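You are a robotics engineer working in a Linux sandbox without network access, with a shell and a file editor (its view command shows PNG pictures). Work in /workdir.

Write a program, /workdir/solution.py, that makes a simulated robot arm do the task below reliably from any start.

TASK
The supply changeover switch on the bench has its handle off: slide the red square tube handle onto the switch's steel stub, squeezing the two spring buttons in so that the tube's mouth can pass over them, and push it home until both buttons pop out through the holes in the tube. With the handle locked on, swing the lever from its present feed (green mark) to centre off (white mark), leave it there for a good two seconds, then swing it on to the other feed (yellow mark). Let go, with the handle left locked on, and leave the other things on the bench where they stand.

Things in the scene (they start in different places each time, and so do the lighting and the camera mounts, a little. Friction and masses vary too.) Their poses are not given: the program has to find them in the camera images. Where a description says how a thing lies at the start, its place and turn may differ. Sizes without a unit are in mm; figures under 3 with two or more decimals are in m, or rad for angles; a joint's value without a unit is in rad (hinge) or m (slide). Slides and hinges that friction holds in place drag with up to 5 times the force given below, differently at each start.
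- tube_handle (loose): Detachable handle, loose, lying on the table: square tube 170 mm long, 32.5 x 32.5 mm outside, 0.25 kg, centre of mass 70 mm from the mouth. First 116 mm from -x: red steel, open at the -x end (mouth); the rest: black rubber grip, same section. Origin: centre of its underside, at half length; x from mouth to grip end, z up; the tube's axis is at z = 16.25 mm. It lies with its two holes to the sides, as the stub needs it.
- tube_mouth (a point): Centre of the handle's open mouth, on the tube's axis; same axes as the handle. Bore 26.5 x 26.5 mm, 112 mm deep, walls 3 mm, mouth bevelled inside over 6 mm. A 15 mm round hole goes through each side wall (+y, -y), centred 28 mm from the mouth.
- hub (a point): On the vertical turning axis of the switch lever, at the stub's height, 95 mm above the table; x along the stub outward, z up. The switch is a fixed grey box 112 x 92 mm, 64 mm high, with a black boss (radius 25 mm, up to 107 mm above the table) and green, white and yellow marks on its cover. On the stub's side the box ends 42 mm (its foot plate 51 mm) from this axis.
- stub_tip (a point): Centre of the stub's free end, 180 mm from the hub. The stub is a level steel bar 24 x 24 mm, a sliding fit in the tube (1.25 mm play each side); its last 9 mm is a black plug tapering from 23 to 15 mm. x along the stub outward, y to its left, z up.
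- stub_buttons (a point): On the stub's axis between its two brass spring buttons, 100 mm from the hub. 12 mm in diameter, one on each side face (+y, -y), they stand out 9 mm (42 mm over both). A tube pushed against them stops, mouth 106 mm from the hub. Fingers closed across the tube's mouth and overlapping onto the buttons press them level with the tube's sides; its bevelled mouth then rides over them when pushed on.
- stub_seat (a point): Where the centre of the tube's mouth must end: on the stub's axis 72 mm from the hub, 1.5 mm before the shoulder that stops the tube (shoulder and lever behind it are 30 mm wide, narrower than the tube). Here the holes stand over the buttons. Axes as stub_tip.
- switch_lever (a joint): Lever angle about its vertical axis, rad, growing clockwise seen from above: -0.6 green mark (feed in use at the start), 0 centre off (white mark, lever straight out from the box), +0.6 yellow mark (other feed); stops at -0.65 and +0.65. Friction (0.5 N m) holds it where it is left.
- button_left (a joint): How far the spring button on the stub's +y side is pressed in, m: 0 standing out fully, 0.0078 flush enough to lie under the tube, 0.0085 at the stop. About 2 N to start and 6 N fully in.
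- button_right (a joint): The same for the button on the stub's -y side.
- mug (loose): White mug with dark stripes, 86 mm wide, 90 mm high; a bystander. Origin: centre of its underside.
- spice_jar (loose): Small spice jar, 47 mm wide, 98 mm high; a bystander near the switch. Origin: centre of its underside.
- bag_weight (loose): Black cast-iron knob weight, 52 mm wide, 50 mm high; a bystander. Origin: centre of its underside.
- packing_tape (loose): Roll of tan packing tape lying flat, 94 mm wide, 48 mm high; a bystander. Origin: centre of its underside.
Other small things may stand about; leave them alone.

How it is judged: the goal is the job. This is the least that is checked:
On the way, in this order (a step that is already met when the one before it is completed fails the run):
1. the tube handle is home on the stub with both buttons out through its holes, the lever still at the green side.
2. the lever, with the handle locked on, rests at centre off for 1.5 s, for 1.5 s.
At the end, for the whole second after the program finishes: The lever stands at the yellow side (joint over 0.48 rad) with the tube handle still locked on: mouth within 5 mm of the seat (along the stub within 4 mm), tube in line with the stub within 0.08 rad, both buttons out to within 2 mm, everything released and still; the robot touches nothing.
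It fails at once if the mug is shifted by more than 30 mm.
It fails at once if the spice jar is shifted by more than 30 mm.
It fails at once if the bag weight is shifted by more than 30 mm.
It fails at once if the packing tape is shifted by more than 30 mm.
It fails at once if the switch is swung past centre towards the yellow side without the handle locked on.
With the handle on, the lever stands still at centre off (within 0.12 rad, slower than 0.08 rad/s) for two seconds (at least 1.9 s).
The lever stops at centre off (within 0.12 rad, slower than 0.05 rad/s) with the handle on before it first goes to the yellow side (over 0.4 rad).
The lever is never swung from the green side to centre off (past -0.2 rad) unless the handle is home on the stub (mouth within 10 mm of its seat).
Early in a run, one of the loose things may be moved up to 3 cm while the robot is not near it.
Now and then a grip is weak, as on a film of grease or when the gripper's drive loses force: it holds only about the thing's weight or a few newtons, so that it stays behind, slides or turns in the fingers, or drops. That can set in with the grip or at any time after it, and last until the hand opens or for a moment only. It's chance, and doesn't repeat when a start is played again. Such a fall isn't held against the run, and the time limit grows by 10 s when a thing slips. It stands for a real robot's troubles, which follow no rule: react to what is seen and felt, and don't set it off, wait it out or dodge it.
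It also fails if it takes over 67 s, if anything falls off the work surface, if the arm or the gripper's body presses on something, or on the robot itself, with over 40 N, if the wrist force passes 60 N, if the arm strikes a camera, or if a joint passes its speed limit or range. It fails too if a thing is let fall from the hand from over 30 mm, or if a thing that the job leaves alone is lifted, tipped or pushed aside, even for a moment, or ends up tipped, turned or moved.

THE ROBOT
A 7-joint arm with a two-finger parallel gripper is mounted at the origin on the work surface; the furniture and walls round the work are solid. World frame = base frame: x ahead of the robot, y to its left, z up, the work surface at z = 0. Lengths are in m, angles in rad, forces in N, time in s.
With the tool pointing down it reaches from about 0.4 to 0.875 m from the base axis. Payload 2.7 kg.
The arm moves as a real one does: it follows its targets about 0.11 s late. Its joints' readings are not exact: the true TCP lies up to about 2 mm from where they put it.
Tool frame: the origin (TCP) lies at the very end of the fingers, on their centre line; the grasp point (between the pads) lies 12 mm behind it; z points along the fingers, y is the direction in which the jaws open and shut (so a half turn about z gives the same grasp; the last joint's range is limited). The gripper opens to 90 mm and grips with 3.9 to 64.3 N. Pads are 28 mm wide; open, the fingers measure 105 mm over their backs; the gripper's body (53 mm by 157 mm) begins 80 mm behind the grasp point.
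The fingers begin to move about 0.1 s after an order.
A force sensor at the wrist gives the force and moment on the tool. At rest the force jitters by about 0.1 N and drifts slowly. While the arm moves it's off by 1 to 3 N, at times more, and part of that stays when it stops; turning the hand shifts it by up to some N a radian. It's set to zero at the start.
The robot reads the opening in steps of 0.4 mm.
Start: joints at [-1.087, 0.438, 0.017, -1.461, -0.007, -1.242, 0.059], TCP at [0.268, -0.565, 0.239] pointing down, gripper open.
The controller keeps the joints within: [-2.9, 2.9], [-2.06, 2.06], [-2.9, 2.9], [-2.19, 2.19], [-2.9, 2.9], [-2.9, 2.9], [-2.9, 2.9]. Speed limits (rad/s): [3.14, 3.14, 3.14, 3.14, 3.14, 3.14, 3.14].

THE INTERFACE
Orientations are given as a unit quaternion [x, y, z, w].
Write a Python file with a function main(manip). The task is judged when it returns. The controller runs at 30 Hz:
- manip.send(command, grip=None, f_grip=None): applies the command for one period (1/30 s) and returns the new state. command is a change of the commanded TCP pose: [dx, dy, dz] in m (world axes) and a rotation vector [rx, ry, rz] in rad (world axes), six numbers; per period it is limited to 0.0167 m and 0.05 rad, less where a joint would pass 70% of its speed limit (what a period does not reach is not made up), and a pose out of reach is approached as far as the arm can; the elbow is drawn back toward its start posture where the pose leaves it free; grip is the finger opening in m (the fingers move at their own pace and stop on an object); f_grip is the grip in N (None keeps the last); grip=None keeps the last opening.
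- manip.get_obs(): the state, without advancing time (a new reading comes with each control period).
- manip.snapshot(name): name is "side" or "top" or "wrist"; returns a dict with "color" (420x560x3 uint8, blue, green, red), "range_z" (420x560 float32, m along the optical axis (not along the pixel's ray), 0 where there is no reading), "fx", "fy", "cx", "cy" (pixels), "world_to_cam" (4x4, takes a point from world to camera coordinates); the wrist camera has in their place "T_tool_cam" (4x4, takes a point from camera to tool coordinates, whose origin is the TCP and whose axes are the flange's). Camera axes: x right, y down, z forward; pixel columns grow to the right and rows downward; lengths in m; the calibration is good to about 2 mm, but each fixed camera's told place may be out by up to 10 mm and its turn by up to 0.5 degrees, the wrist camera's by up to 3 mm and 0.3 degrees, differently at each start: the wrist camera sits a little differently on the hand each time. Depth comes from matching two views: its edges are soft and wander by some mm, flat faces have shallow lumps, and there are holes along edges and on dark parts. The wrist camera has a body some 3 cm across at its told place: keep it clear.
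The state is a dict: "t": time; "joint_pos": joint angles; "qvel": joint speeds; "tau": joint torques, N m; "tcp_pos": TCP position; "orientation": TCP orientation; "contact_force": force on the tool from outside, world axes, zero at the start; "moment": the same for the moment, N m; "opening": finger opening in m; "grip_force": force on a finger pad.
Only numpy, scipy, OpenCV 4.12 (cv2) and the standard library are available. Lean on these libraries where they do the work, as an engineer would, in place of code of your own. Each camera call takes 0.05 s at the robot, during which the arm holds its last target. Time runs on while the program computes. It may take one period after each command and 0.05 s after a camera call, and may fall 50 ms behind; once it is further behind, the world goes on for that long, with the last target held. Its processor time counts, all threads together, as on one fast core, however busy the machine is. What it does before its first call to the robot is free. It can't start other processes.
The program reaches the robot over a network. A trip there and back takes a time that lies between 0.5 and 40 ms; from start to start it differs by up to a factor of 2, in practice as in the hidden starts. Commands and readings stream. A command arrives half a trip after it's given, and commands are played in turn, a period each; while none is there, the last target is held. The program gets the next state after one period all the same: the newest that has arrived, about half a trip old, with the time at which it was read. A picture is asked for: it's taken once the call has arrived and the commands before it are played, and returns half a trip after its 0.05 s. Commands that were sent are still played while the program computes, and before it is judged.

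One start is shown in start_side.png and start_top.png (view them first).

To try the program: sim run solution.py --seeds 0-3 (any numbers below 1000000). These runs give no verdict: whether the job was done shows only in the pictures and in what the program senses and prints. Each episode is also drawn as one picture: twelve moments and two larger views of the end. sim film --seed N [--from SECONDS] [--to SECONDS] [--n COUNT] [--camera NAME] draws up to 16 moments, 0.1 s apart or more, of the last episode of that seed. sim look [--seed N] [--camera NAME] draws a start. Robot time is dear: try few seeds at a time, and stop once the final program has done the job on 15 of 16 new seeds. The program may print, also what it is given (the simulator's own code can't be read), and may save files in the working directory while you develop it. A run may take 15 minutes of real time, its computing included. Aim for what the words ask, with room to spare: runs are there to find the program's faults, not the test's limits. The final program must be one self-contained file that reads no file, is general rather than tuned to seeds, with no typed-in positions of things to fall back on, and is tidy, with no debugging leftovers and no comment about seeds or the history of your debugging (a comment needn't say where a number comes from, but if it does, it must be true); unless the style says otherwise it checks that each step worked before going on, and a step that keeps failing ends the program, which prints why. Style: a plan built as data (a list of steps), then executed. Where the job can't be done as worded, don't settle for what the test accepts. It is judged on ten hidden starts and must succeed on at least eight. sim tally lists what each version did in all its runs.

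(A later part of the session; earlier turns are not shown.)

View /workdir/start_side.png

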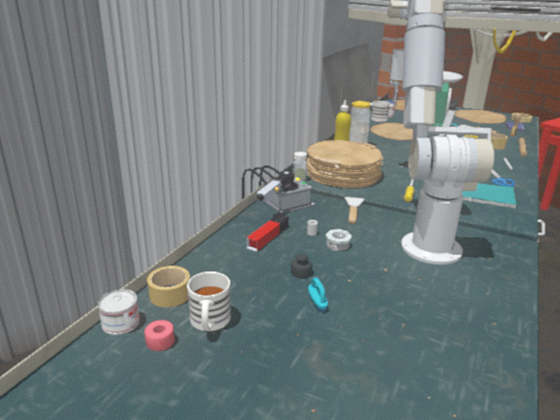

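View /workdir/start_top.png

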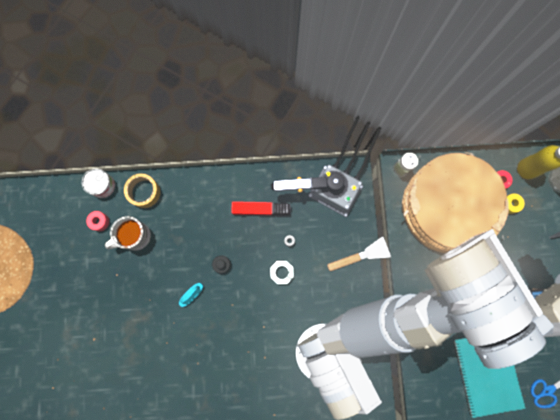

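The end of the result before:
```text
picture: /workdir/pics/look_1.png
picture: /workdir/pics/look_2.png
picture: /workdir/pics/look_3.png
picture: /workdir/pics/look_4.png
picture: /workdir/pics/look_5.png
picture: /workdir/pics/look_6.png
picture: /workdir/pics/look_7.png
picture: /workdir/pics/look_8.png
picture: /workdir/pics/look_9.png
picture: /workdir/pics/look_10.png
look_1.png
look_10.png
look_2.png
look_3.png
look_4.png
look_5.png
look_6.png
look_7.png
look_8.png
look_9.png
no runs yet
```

```bash
cd /workdir; python3 -c "
import cv2,numpy as np
I=[cv2.imread(f'pics/look_{i}.png') for i in range(1,11)]
print([i.shape for i in I])
I=[cv2.resize(i,(560,420)) for i in I[:9]]
cv2.imwrite('m.png',np.vstack([np.hstack(I[k:k+3]) for k in (0,3,6)]))"
```

View /workdir/m.png

```text
[(420, 560, 3), (420, 560, 3), (420, 560, 3), (420, 560, 3), (420, 560, 3), (420, 560, 3), (420, 560, 3), (420, 560, 3), (420, 560, 3), (420, 560, 3)]
```

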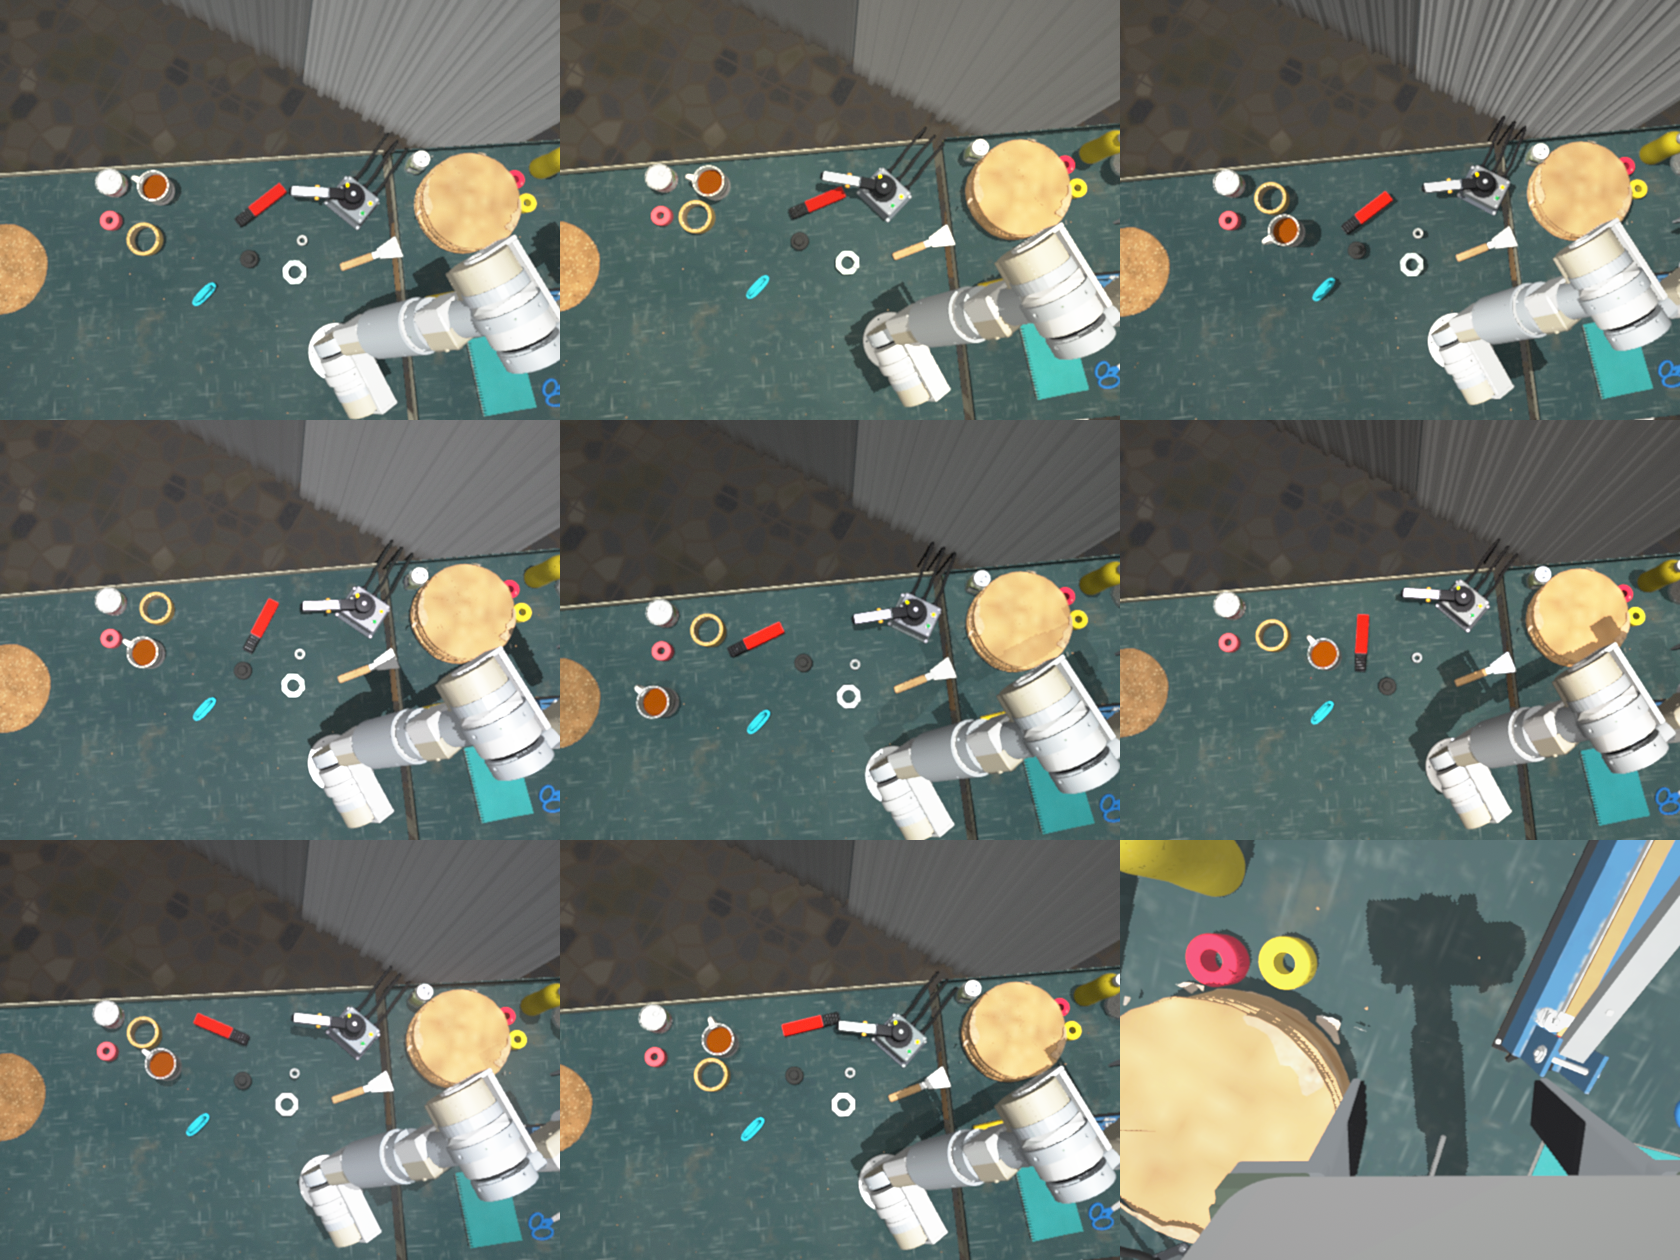

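```bash
cd /workdir; mkdir -p d; cat > probe.py <<'E'
import pickle, numpy as np, time
def main(m):
    o=m.get_obs(); print(o)
    S={n:m.snapshot(n) for n in ('top','side','wrist')}
    print({k:v for k,v in S['wrist'].items() if k not in('color','range_z')})
    print({k:v for k,v in S['top'].items() if k not in('color','range_z')})
    print({k:v for k,v in S['side'].items() if k not in('color','range_z')})
    pickle.dump((o,S),open(f'd/p0_{int(time.time()*1000)}.pkl','wb'))
E
sim run probe.py --seeds 0-1; ls d
```

```text
seed 0: ran (1.47 s)
  peaks (forces smoothed over 0.04 s; joint_speed as a share of its limit): {'wrist_N': 0.02, 'joint_speed': 0.0}
  printed:
    {'t': 0.0, 'joint_pos': array([-1.0869088 ,  0.43925717,  0.01657555, -1.46225272, -0.00727475,
           -1.24181756,  0.05851601]), 'qvel': array([-0.00241938, -0.00092684, -0.0020176 , -0.00035059,  0.0009995 ,
            0.00406525,  0.00043708]), 'tau': array([-2.54641170e-02, -3.67973180e+01, -1.03095917e+00,  1.13908787e+01,
           -5.39018281e-01, -1.64719023e-02,  2.46583781e-02]), 'tcp_pos': array([ 0.2676434 , -0.56433236,  0.23762474]), 'orientation': array([ 8.45107107e-01, -5.34596362e-01, -6.91350569e-04, -4.78718255e-04]), 'contact_force': array([0., 0., 0.]), 'moment': array([-0.00326688, -0.00211314, -0.00491391]), 'grip_force': 0.0, 'opening': 0.089535}
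    {'fx': 355.96527188505223, 'fy': 355.96527188505223, 'cx': 282.1578241597099, 'cy': 206.2868675084404, 'T_tool_cam': array([[ 1.21454554e-03, -9.66030661e-01, -2.58424626e-01,
             7.73819351e-02],
           [ 9.99999089e-01,  1.32565104e-03, -2.55684301e-04,
            -2.46869990e-02],
           [ 5.89579750e-04, -2.58424080e-01,  9.66031390e-01,
            -1.79193541e-01],
           [ 0.00000000e+00,  0.00000000e+00,  0.00000000e+00,
             1.00000000e+00]])}
    {'fx': 467.7254813238058, 'fy': 467.7254813238058, 'cx': 278.9515152768769, 'cy': 208.02738393202347, 'world_to_cam': array([[-2.19050075e-04, -9.99998376e-01,  1.78860118e-03,
             1.66025855e-01],
           [-9.88762263e-01, -5.08011425e-05, -1.49496440e-01,
             4.13673543e-01],
           [ 1.49496288e-01, -1.80124855e-03, -9.88760646e-01,
             1.33869745e+00],
           [ 0.00000000e+00,  0.00000000e+00,  0.00000000e+00,
             1.00000000e+00]])}
    {'fx': 475.8491461017799, 'fy': 475.8491461017799, 'cx': 281.02627779175623, 'cy': 204.6601805109208, 'world_to_cam': array([[-0.87058057, -0.49187255, -0.01228232,  0.40329567],
           [-0.20790194,  0.39036765, -0.89687785,  0.09431639],
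           [ 0.44594422, -0.77825092, -0.44210775,  1.30398539],
           [ 0.        ,  0.        ,  0.        ,  1.        ]])}
seed 1: ran (1.47 s)
  peaks (forces smoothed over 0.04 s; joint_speed as a share of its limit): {'wrist_N': 0.02, 'joint_speed': 0.0}
  printed:
    {'t': 0.0, 'joint_pos': array([-1.08689841,  0.43926669,  0.01656107, -1.46226306, -0.00727182,
           -1.2417901 ,  0.05849549]), 'qvel': array([-2.07077644e-03, -4.15133676e-05,  2.53060324e-03,  1.71172586e-03,
            1.29874354e-03,  2.25572698e-03,  1.12006095e-03]), 'tau': array([-2.18735976e-02, -3.67706012e+01, -1.01811540e+00,  1.14226822e+01,
           -5.15219229e-01, -6.21075073e-03,  2.42400637e-02]), 'tcp_pos': array([ 0.26764408, -0.56433536,  0.23761502]), 'orientation': array([ 8.45111632e-01, -5.34589216e-01, -6.88833556e-04, -4.75511618e-04]), 'contact_force': array([0., 0., 0.]), 'moment': array([ 0.0048491 , -0.01109451,  0.00328242]), 'grip_force': 0.0, 'opening': 0.089535}
    {'fx': 355.96527188505223, 'fy': 355.96527188505223, 'cx': 282.1578241597099, 'cy': 206.2868675084404, 'T_tool_cam': array([[ 1.21454554e-03, -9.66030661e-01, -2.58424626e-01,
             7.73821059e-02],
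           [ 9.99999089e-01,  1.32565104e-03, -2.55684301e-04,
            -2.46885874e-02],
           [ 5.89579750e-04, -2.58424080e-01,  9.66031390e-01,
            -1.79194219e-01],
           [ 0.00000000e+00,  0.00000000e+00,  0.00000000e+00,
             1.00000000e+00]])}
    {'fx': 467.7254813238058, 'fy': 467.7254813238058, 'cx': 278.9515152768769, 'cy': 208.02738393202347, 'world_to_cam': array([[-0.01902475, -0.99981773,  0.00159967,  0.16092111],
           [-0.99191158,  0.01867343, -0.12554964,  0.37208696],
           [ 0.12549689, -0.00397528, -0.99208605,  1.34169756],
           [ 0.        ,  0.        ,  0.        ,  1.        ]])}
    {'fx': 475.8491461017799, 'fy': 475.8491461017799, 'cx': 281.02627779175623, 'cy': 204.6601805109208, 'world_to_cam': array([[-0.87975374, -0.47539919, -0.00538193,  0.39525617],
           [-0.2137787 ,  0.40567036, -0.88866767,  0.0925803 ],
           [ 0.42465518, -0.78065816, -0.45852024,  1.32017867],
           [ 0.        ,  0.        ,  0.        ,  1.        ]])}
2 run
p0_1799213660418.pkl
p0_1799213660606.pkl
```

```bash
cd /workdir; cat > viz.py <<'E'
import pickle,numpy as np,cv2,glob
from scipy.spatial.transform import Rotation as R
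def cam(s,o=None):
    if 'world_to_cam' in s: return np.linalg.inv(s['world_to_cam'])
    T=np.eye(4);T[:3,:3]=R.from_quat(o['orientation']).as_matrix();T[:3,3]=o['tcp_pos'];return T@s['T_tool_cam']
def cloud(s,o=None):
    T=cam(s,o);z=s['range_z'];v,u=np.mgrid[:420,:560]
    P=np.stack([(u-s['cx'])/s['fx']*z,(v-s['cy'])/s['fy']*z,z],-1)
    return P@T[:3,:3].T+T[:3,3]
def hm(s,o=None,zm=.15):
    P=cloud(s,o);h=cv2.applyColorMap((np.clip((P[...,2]+.01)/zm,0,1)*255).astype('u1'),cv2.COLORMAP_TURBO);h[s['range_z']==0]=0;return h
E
python3 -c "
from viz import *
rows=[]
for f in sorted(glob.glob('d/p0*')):
    o,S=pickle.load(open(f,'rb'));s=S['top']
    P=cloud(s)
    for u,v in[(352,194),(295,191),(265,203),(420,160),(250,258),(150,185),(300,155),(100,165),(467,200),(545,160)]: print(u,v,P[v,u].round(3))
    rows.append(np.hstack([cv2.resize(x[120:300,180:440],None,fx=3.5,fy=3.5,interpolation=cv2.INTER_NEAREST) for x in (s['color'],hm(s))]))
cv2.imwrite('m.png',np.vstack(rows))"
```

View /workdir/m.png

```text
352 194 [ 0.417 -0.065 -0.004]
295 191 [ 0.429  0.105 -0.006]
265 203 [0.39  0.194 0.031]
420 160 [ 0.505 -0.259  0.047]
250 258 [ 0.232  0.241 -0.002]
150 185 [0.446 0.525 0.045]
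300 155 [0.538 0.087 0.   ]
100 165 [0.509 0.672 0.042]
467 200 [ 0.38  -0.372  0.084]
545 160 [ 0.509 -0.651 -0.003]
352 194 [ 0.44  -0.035  0.115]
295 191 [0.451 0.121 0.103]
265 203 [0.429 0.207 0.028]
420 160 [ 0.541 -0.233  0.097]
250 258 [0.267 0.248 0.054]
150 185 [0.477 0.539 0.056]
300 155 [0.209 0.168 1.385]
100 165 [0.209 0.168 1.385]
467 200 [ 0.428 -0.363  0.088]
545 160 [ 0.544 -0.594  0.085]
```

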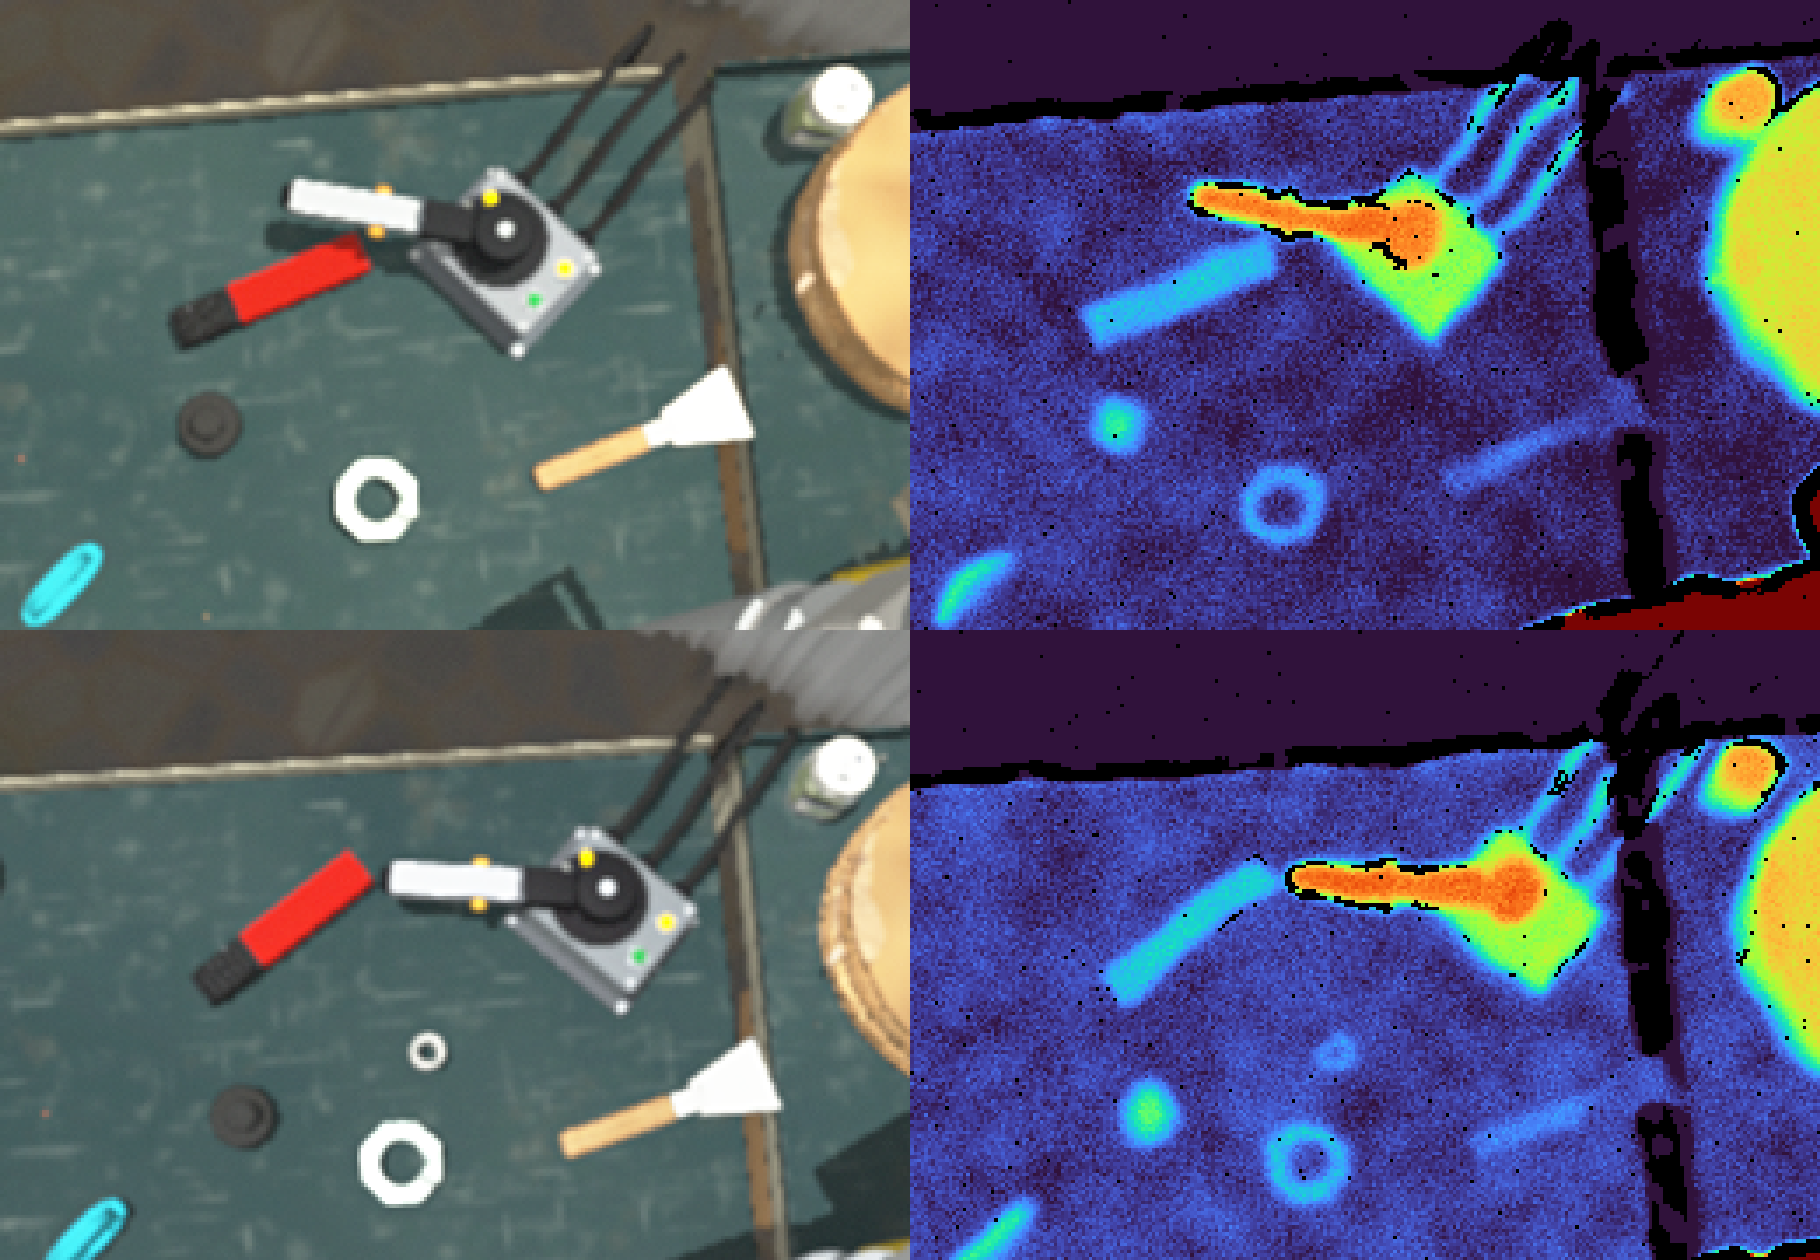

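```bash
cd /workdir; rm pics/*; for s in $(seq 8 43); do sim look --seed $s --camera top; done > looks.txt; python3 -c "
import cv2,numpy as np
F=[l.split()[1] for l in open('looks.txt')]
I=[cv2.imread(f)[110:320,90:410].copy() for f in F]
for k,i in enumerate(I): cv2.putText(i,str(k+8),(5,20),0,.6,(255,255,255),2)
cv2.imwrite('m.png',np.vstack([np.hstack(I[k:k+6]) for k in range(0,36,6)]))"
python3 -c "
from viz import *
for f in sorted(glob.glob('d/p0*'))[:1]:
    o,S=pickle.load(open(f,'rb'))
    im=np.zeros((1000,1200,3),'u1')
    print(np.linalg.inv(S['side']['world_to_cam'])[:3,3],np.linalg.inv(S['top']['world_to_cam'])[:3,3])
    for n in ('top','side'):
        P=cloud(S[n])[S[n]['range_z']>0]; P=P[(P[:,2]>-.02)&(P[:,2]<.9)];P=P[np.argsort(P[:,2])]
        u=(600-P[:,1]*600).astype(int);v=(800-P[:,0]*600).astype(int);k=(u>0)&(u<1199)&(v>0)&(v<999)
        c=cv2.applyColorMap((np.clip(P[:,2]/.3,0,1)*255).astype('u1')[:,None],cv2.COLORMAP_TURBO)[:,0]
        for a in(0,1):
          for b in(0,1): im[v[k]+a,u[k]+b]=c[k]
    for x in np.arange(0,1.3,.2): cv2.line(im,(0,int(800-x*600)),(1200,int(800-x*600)),(90,90,90));cv2.putText(im,f'{x:.1f}',(0,int(800-x*600)),0,.5,(255,255,255))
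    cv2.line(im,(600,0),(600,1000),(90,90,90))
    cv2.imwrite('m2.png',im)
"
```

View /workdir/m.png

View /workdir/m2.png

```text
[-0.19310091  1.18095563  0.689729  ] [0.20375998 0.15927727 1.37753739]
```

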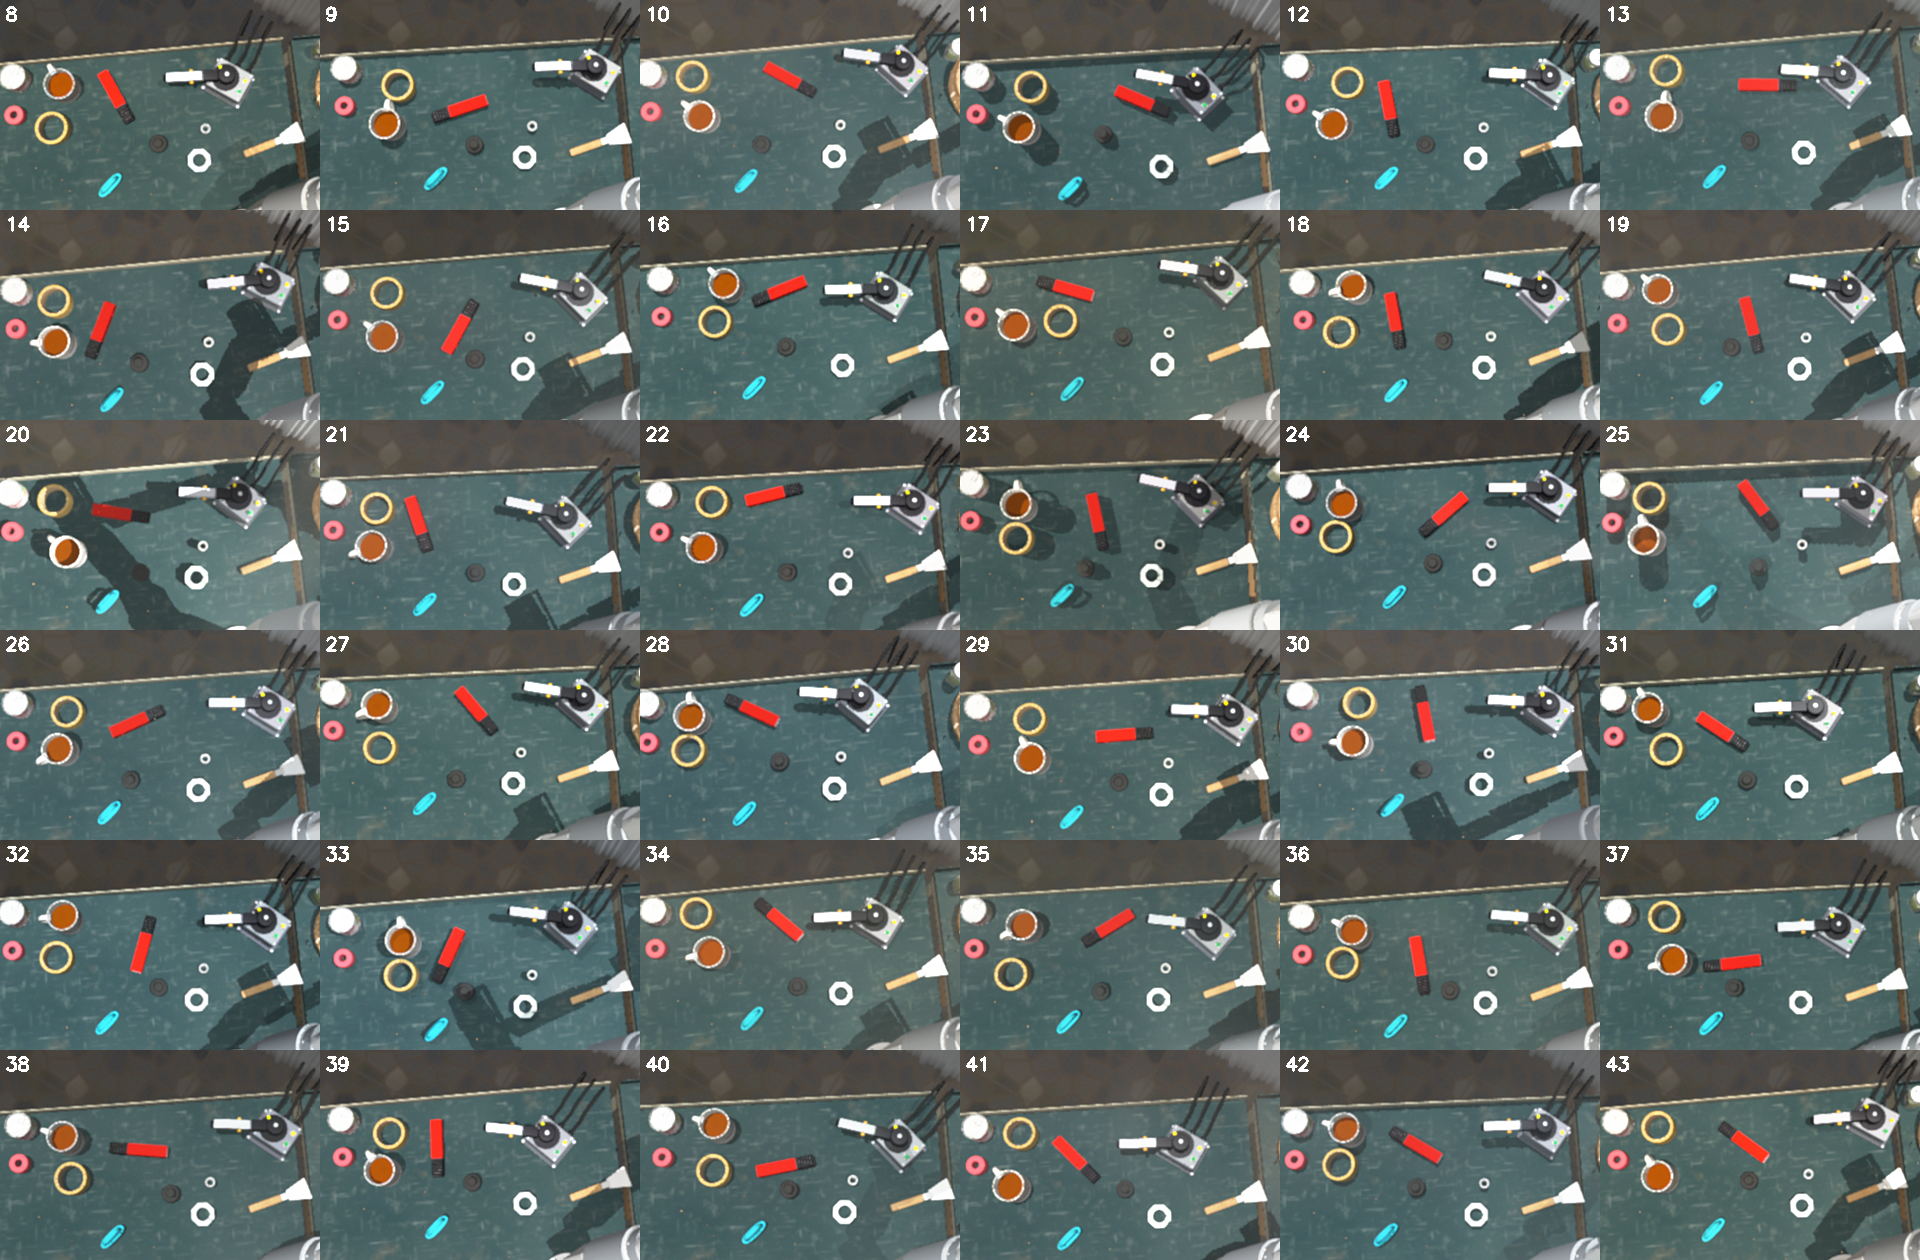

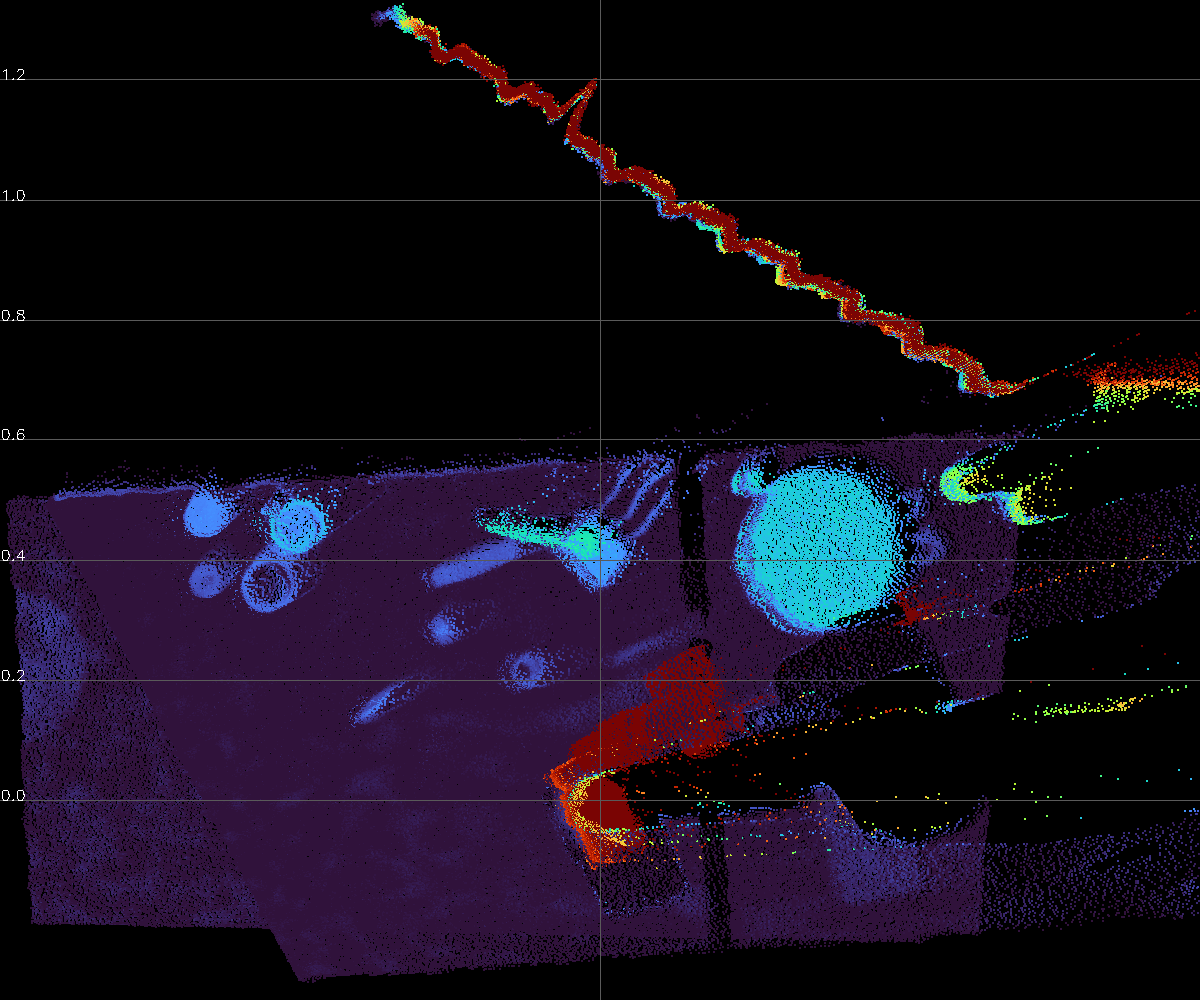

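```bash
cd /workdir; cat > probe.py <<'E'
import pickle, numpy as np, time
from scipy.spatial.transform import Rotation as R
def down(y): return R.from_euler('z',y)*R.from_euler('x',np.pi)
def main(m):
    o=m.get_obs(); L=[];S=[]
    st=dict(p=o['tcp_pos'].copy(),r=R.from_quat(o['orientation']))
    def go(p,yaw,T,grip=None):
        p0,r0=st['p'].copy(),st['r'];p=np.array(p);w=(down(yaw)*r0.inv()).as_rotvec();n=int(T*30)
        for i in range(1,n+13):
            s=min(i/n,1);s=s*s*(3-2*s)
            pp=p0+(p-p0)*s;rr=R.from_rotvec(w*s)*r0
            o=m.send(np.r_[pp-st['p'],(rr*st['r'].inv()).as_rotvec()],grip);st['p']=pp;st['r']=rr
            L.append((o,pp,rr.as_quat()))
        print(np.round(o['t'],2),(o['tcp_pos']-p).round(4),(R.from_quat(o['orientation'])*rr.inv()).as_rotvec().round(4),o['joint_pos'].round(2),o['contact_force'].round(2))
    def snap(): 
        s=m.snapshot('wrist');S.append((m.get_obs(),s))
    go([.42,-.3,.27],-1.3,1.2)
    go([.45,.14,.24],-1.57,1.6);snap()
    go([.44,.13,.15],-1.57,.7);snap()
    go([.44,.13,.15],-1.57,.1,.0325);go([.44,.13,.15],-1.57,.1);snap();side=m.snapshot('side')
    go([.37,.22,.15],-.7,1,.09);snap()
    go([.33,.15,.15],.7,1.5);snap();side2=m.snapshot('side')
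    go([.44,.03,.15],1.57,1.2);snap()
    pickle.dump((L,S,side,side2),open(f'd/p1.pkl','wb'))
E
sim run probe.py --seeds 0; python3 -c "
from viz import *
L,S,a,b=pickle.load(open('d/p1.pkl','rb'))
I=[np.vstack([s['color'],hm(s,o)]) for o,s in S]
cv2.imwrite('m.png',np.vstack([np.hstack(I[:3]),np.hstack(I[3:])]))
cv2.imwrite('m2.png',np.hstack([cv2.resize(x['color'][:300,150:450],None,fx=3,fy=3,interpolation=cv2.INTER_CUBIC) for x in (a,b)]))"
```

View /workdir/m.png

View /workdir/m2.png

```text
seed 0: ran (12.38 s)
  peaks (forces smoothed over 0.04 s; joint_speed as a share of its limit): {'wrist_N': 1.27, 'joint_speed': 0.51}
  printed:
    1.6 [0.0018 0.0013 0.0018] [-0.0021 -0.0033  0.0037] [-0.6   0.2   0.06 -1.71 -0.01 -1.23  0.76] [ 0.09  0.56 -0.13]
    3.6 [-0.0006 -0.0012  0.001 ] [-0.0037  0.0007 -0.0011] [ 0.15  0.12  0.24 -1.89 -0.03 -1.14  1.98] [-0.24  0.11 -0.47]
    4.77 [ 0.0003 -0.0011  0.0011] [-0.0039 -0.001   0.0017] [ 0.25  0.21  0.12 -2.02 -0.04 -0.92  1.96] [-0.19 -0.5   0.04]
    5.33 [-0.0005 -0.0008  0.0004] [-0.0025  0.001   0.0003] [ 0.29  0.21  0.08 -2.01 -0.03 -0.92  1.95] [ 0.24 -0.13 -0.16]
    5.83 [ 0.0003 -0.0004  0.0009] [-0.0016 -0.0004  0.    ] [ 0.31  0.22  0.05 -2.   -0.02 -0.92  1.95] [ 0.19 -0.11 -0.2 ]
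    7.35 [0.0001 0.0007 0.0005] [-0.0008  0.      0.0013] [ 0.5   0.16  0.13 -2.08 -0.03 -0.9   1.34] [0.18 0.06 0.36]
    9.31 [ 0.0004 -0.0004  0.0012] [ 0.0007 -0.0023  0.0012] [ 0.67  0.07 -0.16 -2.18  0.01 -0.88 -0.2 ] [-0.8  -0.87  0.01]
    11.02 [-0.0004 -0.0005  0.0012] [ 0.002  -0.0018 -0.0001] [ 0.3   0.22 -0.18 -2.01  0.05 -0.91 -1.48] [-0.5  -1.08  0.08]
seed 0 drawn, picture: /workdir/pics/film_3_0.png
1 run
```

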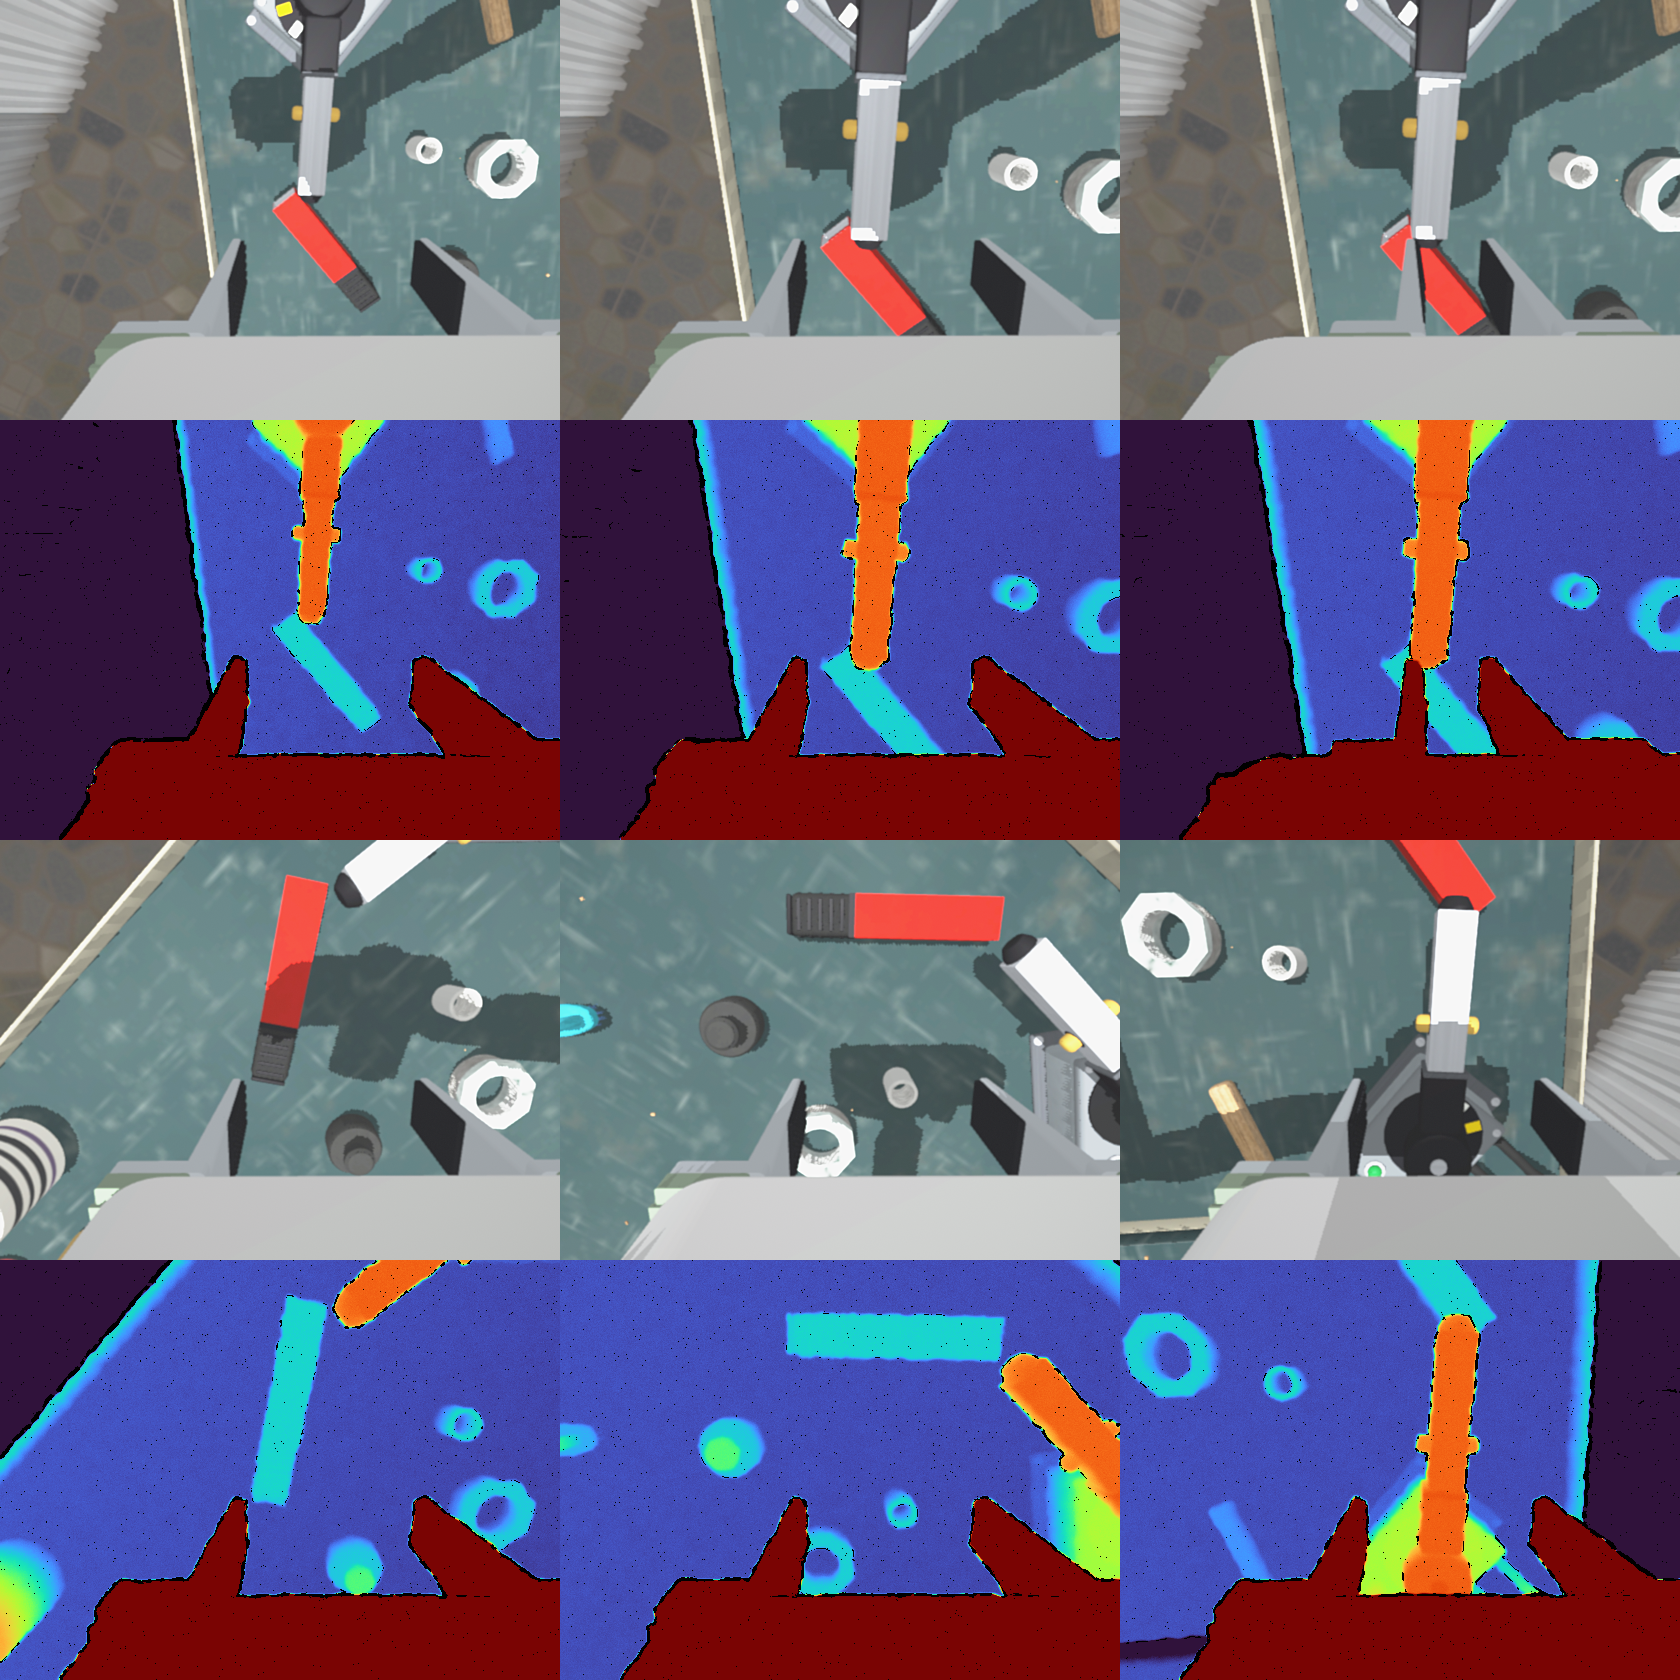

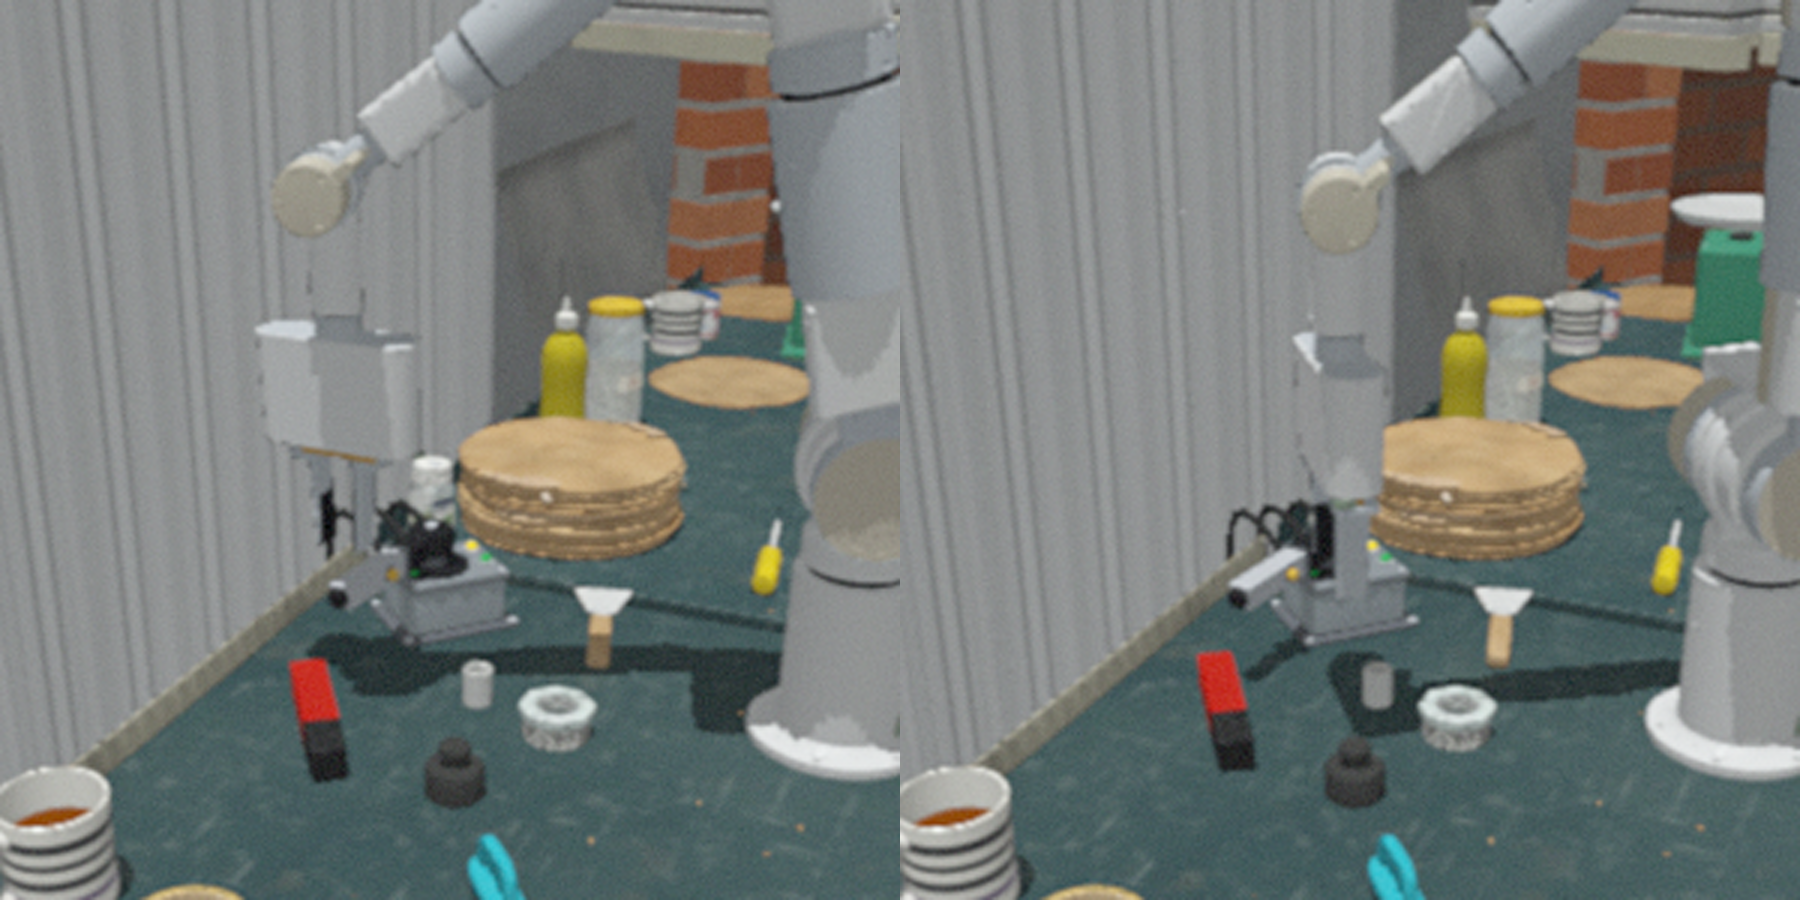

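```bash
cd /workdir; cat > kin.py <<'E'
from viz import *
from scipy.optimize import least_squares
L,S,a,b=pickle.load(open('d/p1.pkl','rb'))
Q=np.array([l[0]['joint_pos'] for l in L]);P=np.array([l[0]['tcp_pos'] for l in L]);O=R.from_quat([l[0]['orientation'] for l in L])
import itertools
def fk(Q,sg):
    r=R.identity(len(Q));Rs=[]
    for i,ax in enumerate('zyzyzyz'):
        r=r*R.from_euler(ax,sg[i]*Q[:,i]);Rs.append(r)
    return Rs
best=[]
for sg in itertools.product((1,-1),repeat=7):
    E=fk(Q,sg)[-1].inv()*O
    best.append(((E*E[0].inv()).magnitude().max(),sg,E[0].as_rotvec()))
best.sort(key=lambda x:x[0]);print(best[:3])
sg=best[0][1];Rs=fk(Q,sg)
A=np.concatenate([np.tile(np.eye(3)[:,2:],(len(Q),1,1))]+[Rs[i].as_matrix()[:,:,2:] for i in (1,3,5)],2).reshape(-1,4)
x=np.linalg.lstsq(A,P.ravel(),rcond=None);print(x[0],abs(A@x[0]-P.ravel()).max())
for o,s in S:
    C=cloud(s,o);ok=s['range_z']>0
    t=C[ok&(abs(C[...,2])<.006)];c=np.linalg.lstsq(np.c_[t[:,:2]-o['tcp_pos'][:2],np.ones(len(t))],t[:,2],rcond=None)[0]
    k=C[ok&(abs(C[...,2]-.107)<.006)][:,2]; h=C[ok&(abs(C[...,2]-.032)<.006)][:,2]
    print(c.round(4),t[:,2].std().round(4),np.median(k).round(4),np.median(h).round(4))
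o,s=S[2];s=dict(s);C=cloud(s,dict(orientation=[0,0,0,1],tcp_pos=np.zeros(3)))[s['range_z']>0]
for z in np.arange(0,-.13,-.008):
    k=C[(abs(C[:,2]-z)<.004)&(abs(C[:,0])<.05)]
    if len(k):print(round(z,3),np.percentile(k[:,0],[1,99]).round(4),np.percentile(k[:,1],[.5,99.5]).round(4))
for l in L[120:175:2]: print(round(l[0]['t'],2),(l[0]['tcp_pos']-l[1]).round(4),l[0]['opening'],l[0]['contact_force'].round(2))
E
python3 kin.py
```

```text
[(np.float64(1.3023969250949635e-15), (1, 1, 1, -1, 1, -1, 1), array([-3.83188678e-17,  2.75895848e-16,  3.14159265e+00])), (np.float64(0.020873381863824685), (1, -1, 1, 1, 1, 1, 1), array([5.16848595e-03, 1.63141570e-04, 3.14158840e+00])), (np.float64(0.1093269305897537), (1, -1, 1, 1, -1, 1, 1), array([0.00642558, 0.02174487, 3.13677954]))]
[0.70085938 0.5222663  0.43391147 0.79685873] 0.04070567383542904
[ 0.0088 -0.0012  0.0026] 0.0015 0.1092 0.0334
[ 0.0079 -0.0018  0.002 ] 0.0012 0.1088 0.0333
[ 0.0084 -0.0007  0.0023] 0.0013 0.109 0.0332
[0.0069 0.0032 0.0023] 0.0013 0.1086 0.0341
[0.0001 0.0038 0.0021] 0.0009 0.108 0.0341
[-0.0015 -0.0008  0.0022] 0.0009 0.1087 0.0336
0.0 [-0.0459  0.012 ] [-0.0641  0.1292]
-0.008 [-0.0314  0.013 ] [-0.0248  0.1099]
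-0.016 [-0.0309  0.0129] [-0.0248  0.1023]
-0.024 [-0.0208  0.0131] [-0.0252  0.042 ]
-0.032 [-0.0221  0.0137] [-0.0443  0.0366]
-0.04 [-0.0143  0.0137] [-0.0252  0.0353]
-0.048 [-0.0116  0.0133] [-0.0346  0.0415]
-0.056 [-0.0094  0.0135] [-0.0958  0.0701]
-0.064 [-0.0038  0.0136] [-0.0589  0.0611]
-0.072 [-0.0108  0.0135] [-0.0936  0.0554]
-0.08 [-0.0027  0.0159] [-0.0888  0.0586]
-0.088 [0.0075 0.0183] [-0.0794  0.0487]
-0.096 [0.0057 0.0219] [-0.0795  0.0475]
-0.104 [0.0141 0.0241] [-0.0733  0.0422]
-0.112 [0.0191 0.0243] [-0.0676  0.0371]
-0.12 [0.0197 0.0246] [-0.0668  0.0312]
-0.128 [0.0221 0.0249] [-0.0622  0.0263]
4.1 [0.0057 0.0033 0.0246] 0.089535 [ 0.76 -0.84  0.17]
4.17 [0.0052 0.0035 0.0232] 0.089535 [ 0.07 -2.07 -0.  ]
4.23 [0.0045 0.0034 0.0202] 0.089535 [ 0.11 -1.29  0.39]
4.3 [0.0035 0.0031 0.0155] 0.089535 [ 0.49 -0.56  0.24]
4.37 [0.0026 0.0022 0.0092] 0.089535 [-0.73  0.25 -1.34]
4.43 [0.0015 0.0011 0.0038] 0.089535 [-0.46  0.04 -0.86]
4.5 [0.001  0.0005 0.0017] 0.089535 [ 0.27 -0.06 -0.51]
4.57 [0.0011 0.0002 0.0015] 0.089535 [ 0.5   0.02 -0.07]
4.63 [ 0.0009 -0.0002  0.0014] 0.089535 [0.43 0.14 0.07]
4.7 [ 0.0006 -0.0006  0.0013] 0.089535 [-0.   -0.22  0.19]
4.77 [ 0.0003 -0.0011  0.0011] 0.089535 [-0.19 -0.5   0.04]
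4.9 [-0.0003 -0.0017  0.0006] 0.089535 [ 0.41 -0.2   0.02]
4.97 [-0.0008 -0.0014  0.0003] 0.088773 [0.36 0.07 0.14]
5.03 [-0.0013 -0.0014 -0.    ] 0.08305799999999999 [ 0.28 -0.1  -0.27]
5.1 [-0.0018 -0.0015 -0.0003] 0.075819 [-0.15 -0.01 -0.44]
5.17 [-0.0019 -0.0015 -0.0004] 0.067818 [-0.28 -0.76 -0.44]
5.23 [-0.0013 -0.0012 -0.0001] 0.059816999999999995 [ 0.33 -0.51  0.09]
5.3 [-0.0007 -0.0009  0.0003] 0.051816 [ 0.48 -0.18 -0.23]
5.37 [-0.0004 -0.0007  0.0005] 0.043815 [ 0.29 -0.02  0.03]
5.43 [-0.0002 -0.0006  0.0006] 0.036195 [ 0.15  0.08 -0.16]
5.5 [-0.     -0.0005  0.0007] 0.033528 [-0.06 -0.2  -0.18]
5.57 [ 0.0001 -0.0005  0.0008] 0.032765999999999997 [ 0.05 -0.25  0.05]
5.63 [ 0.0002 -0.0004  0.0008] 0.032385 [-0.   -0.03 -0.03]
5.7 [ 0.0002 -0.0004  0.0008] 0.032385 [ 0.01 -0.   -0.03]
5.77 [ 0.0002 -0.0004  0.0008] 0.032385 [ 0.26 -0.16 -0.25]
5.83 [ 0.0003 -0.0004  0.0009] 0.032385 [ 0.19 -0.11 -0.2 ]
6.02 [ 0.0012 -0.0015  0.0009] 0.032385 [ 0.2  -0.01 -0.03]
6.08 [ 0.0035 -0.0042  0.0009] 0.033528 [ 0.32  0.1  -0.3 ]
```

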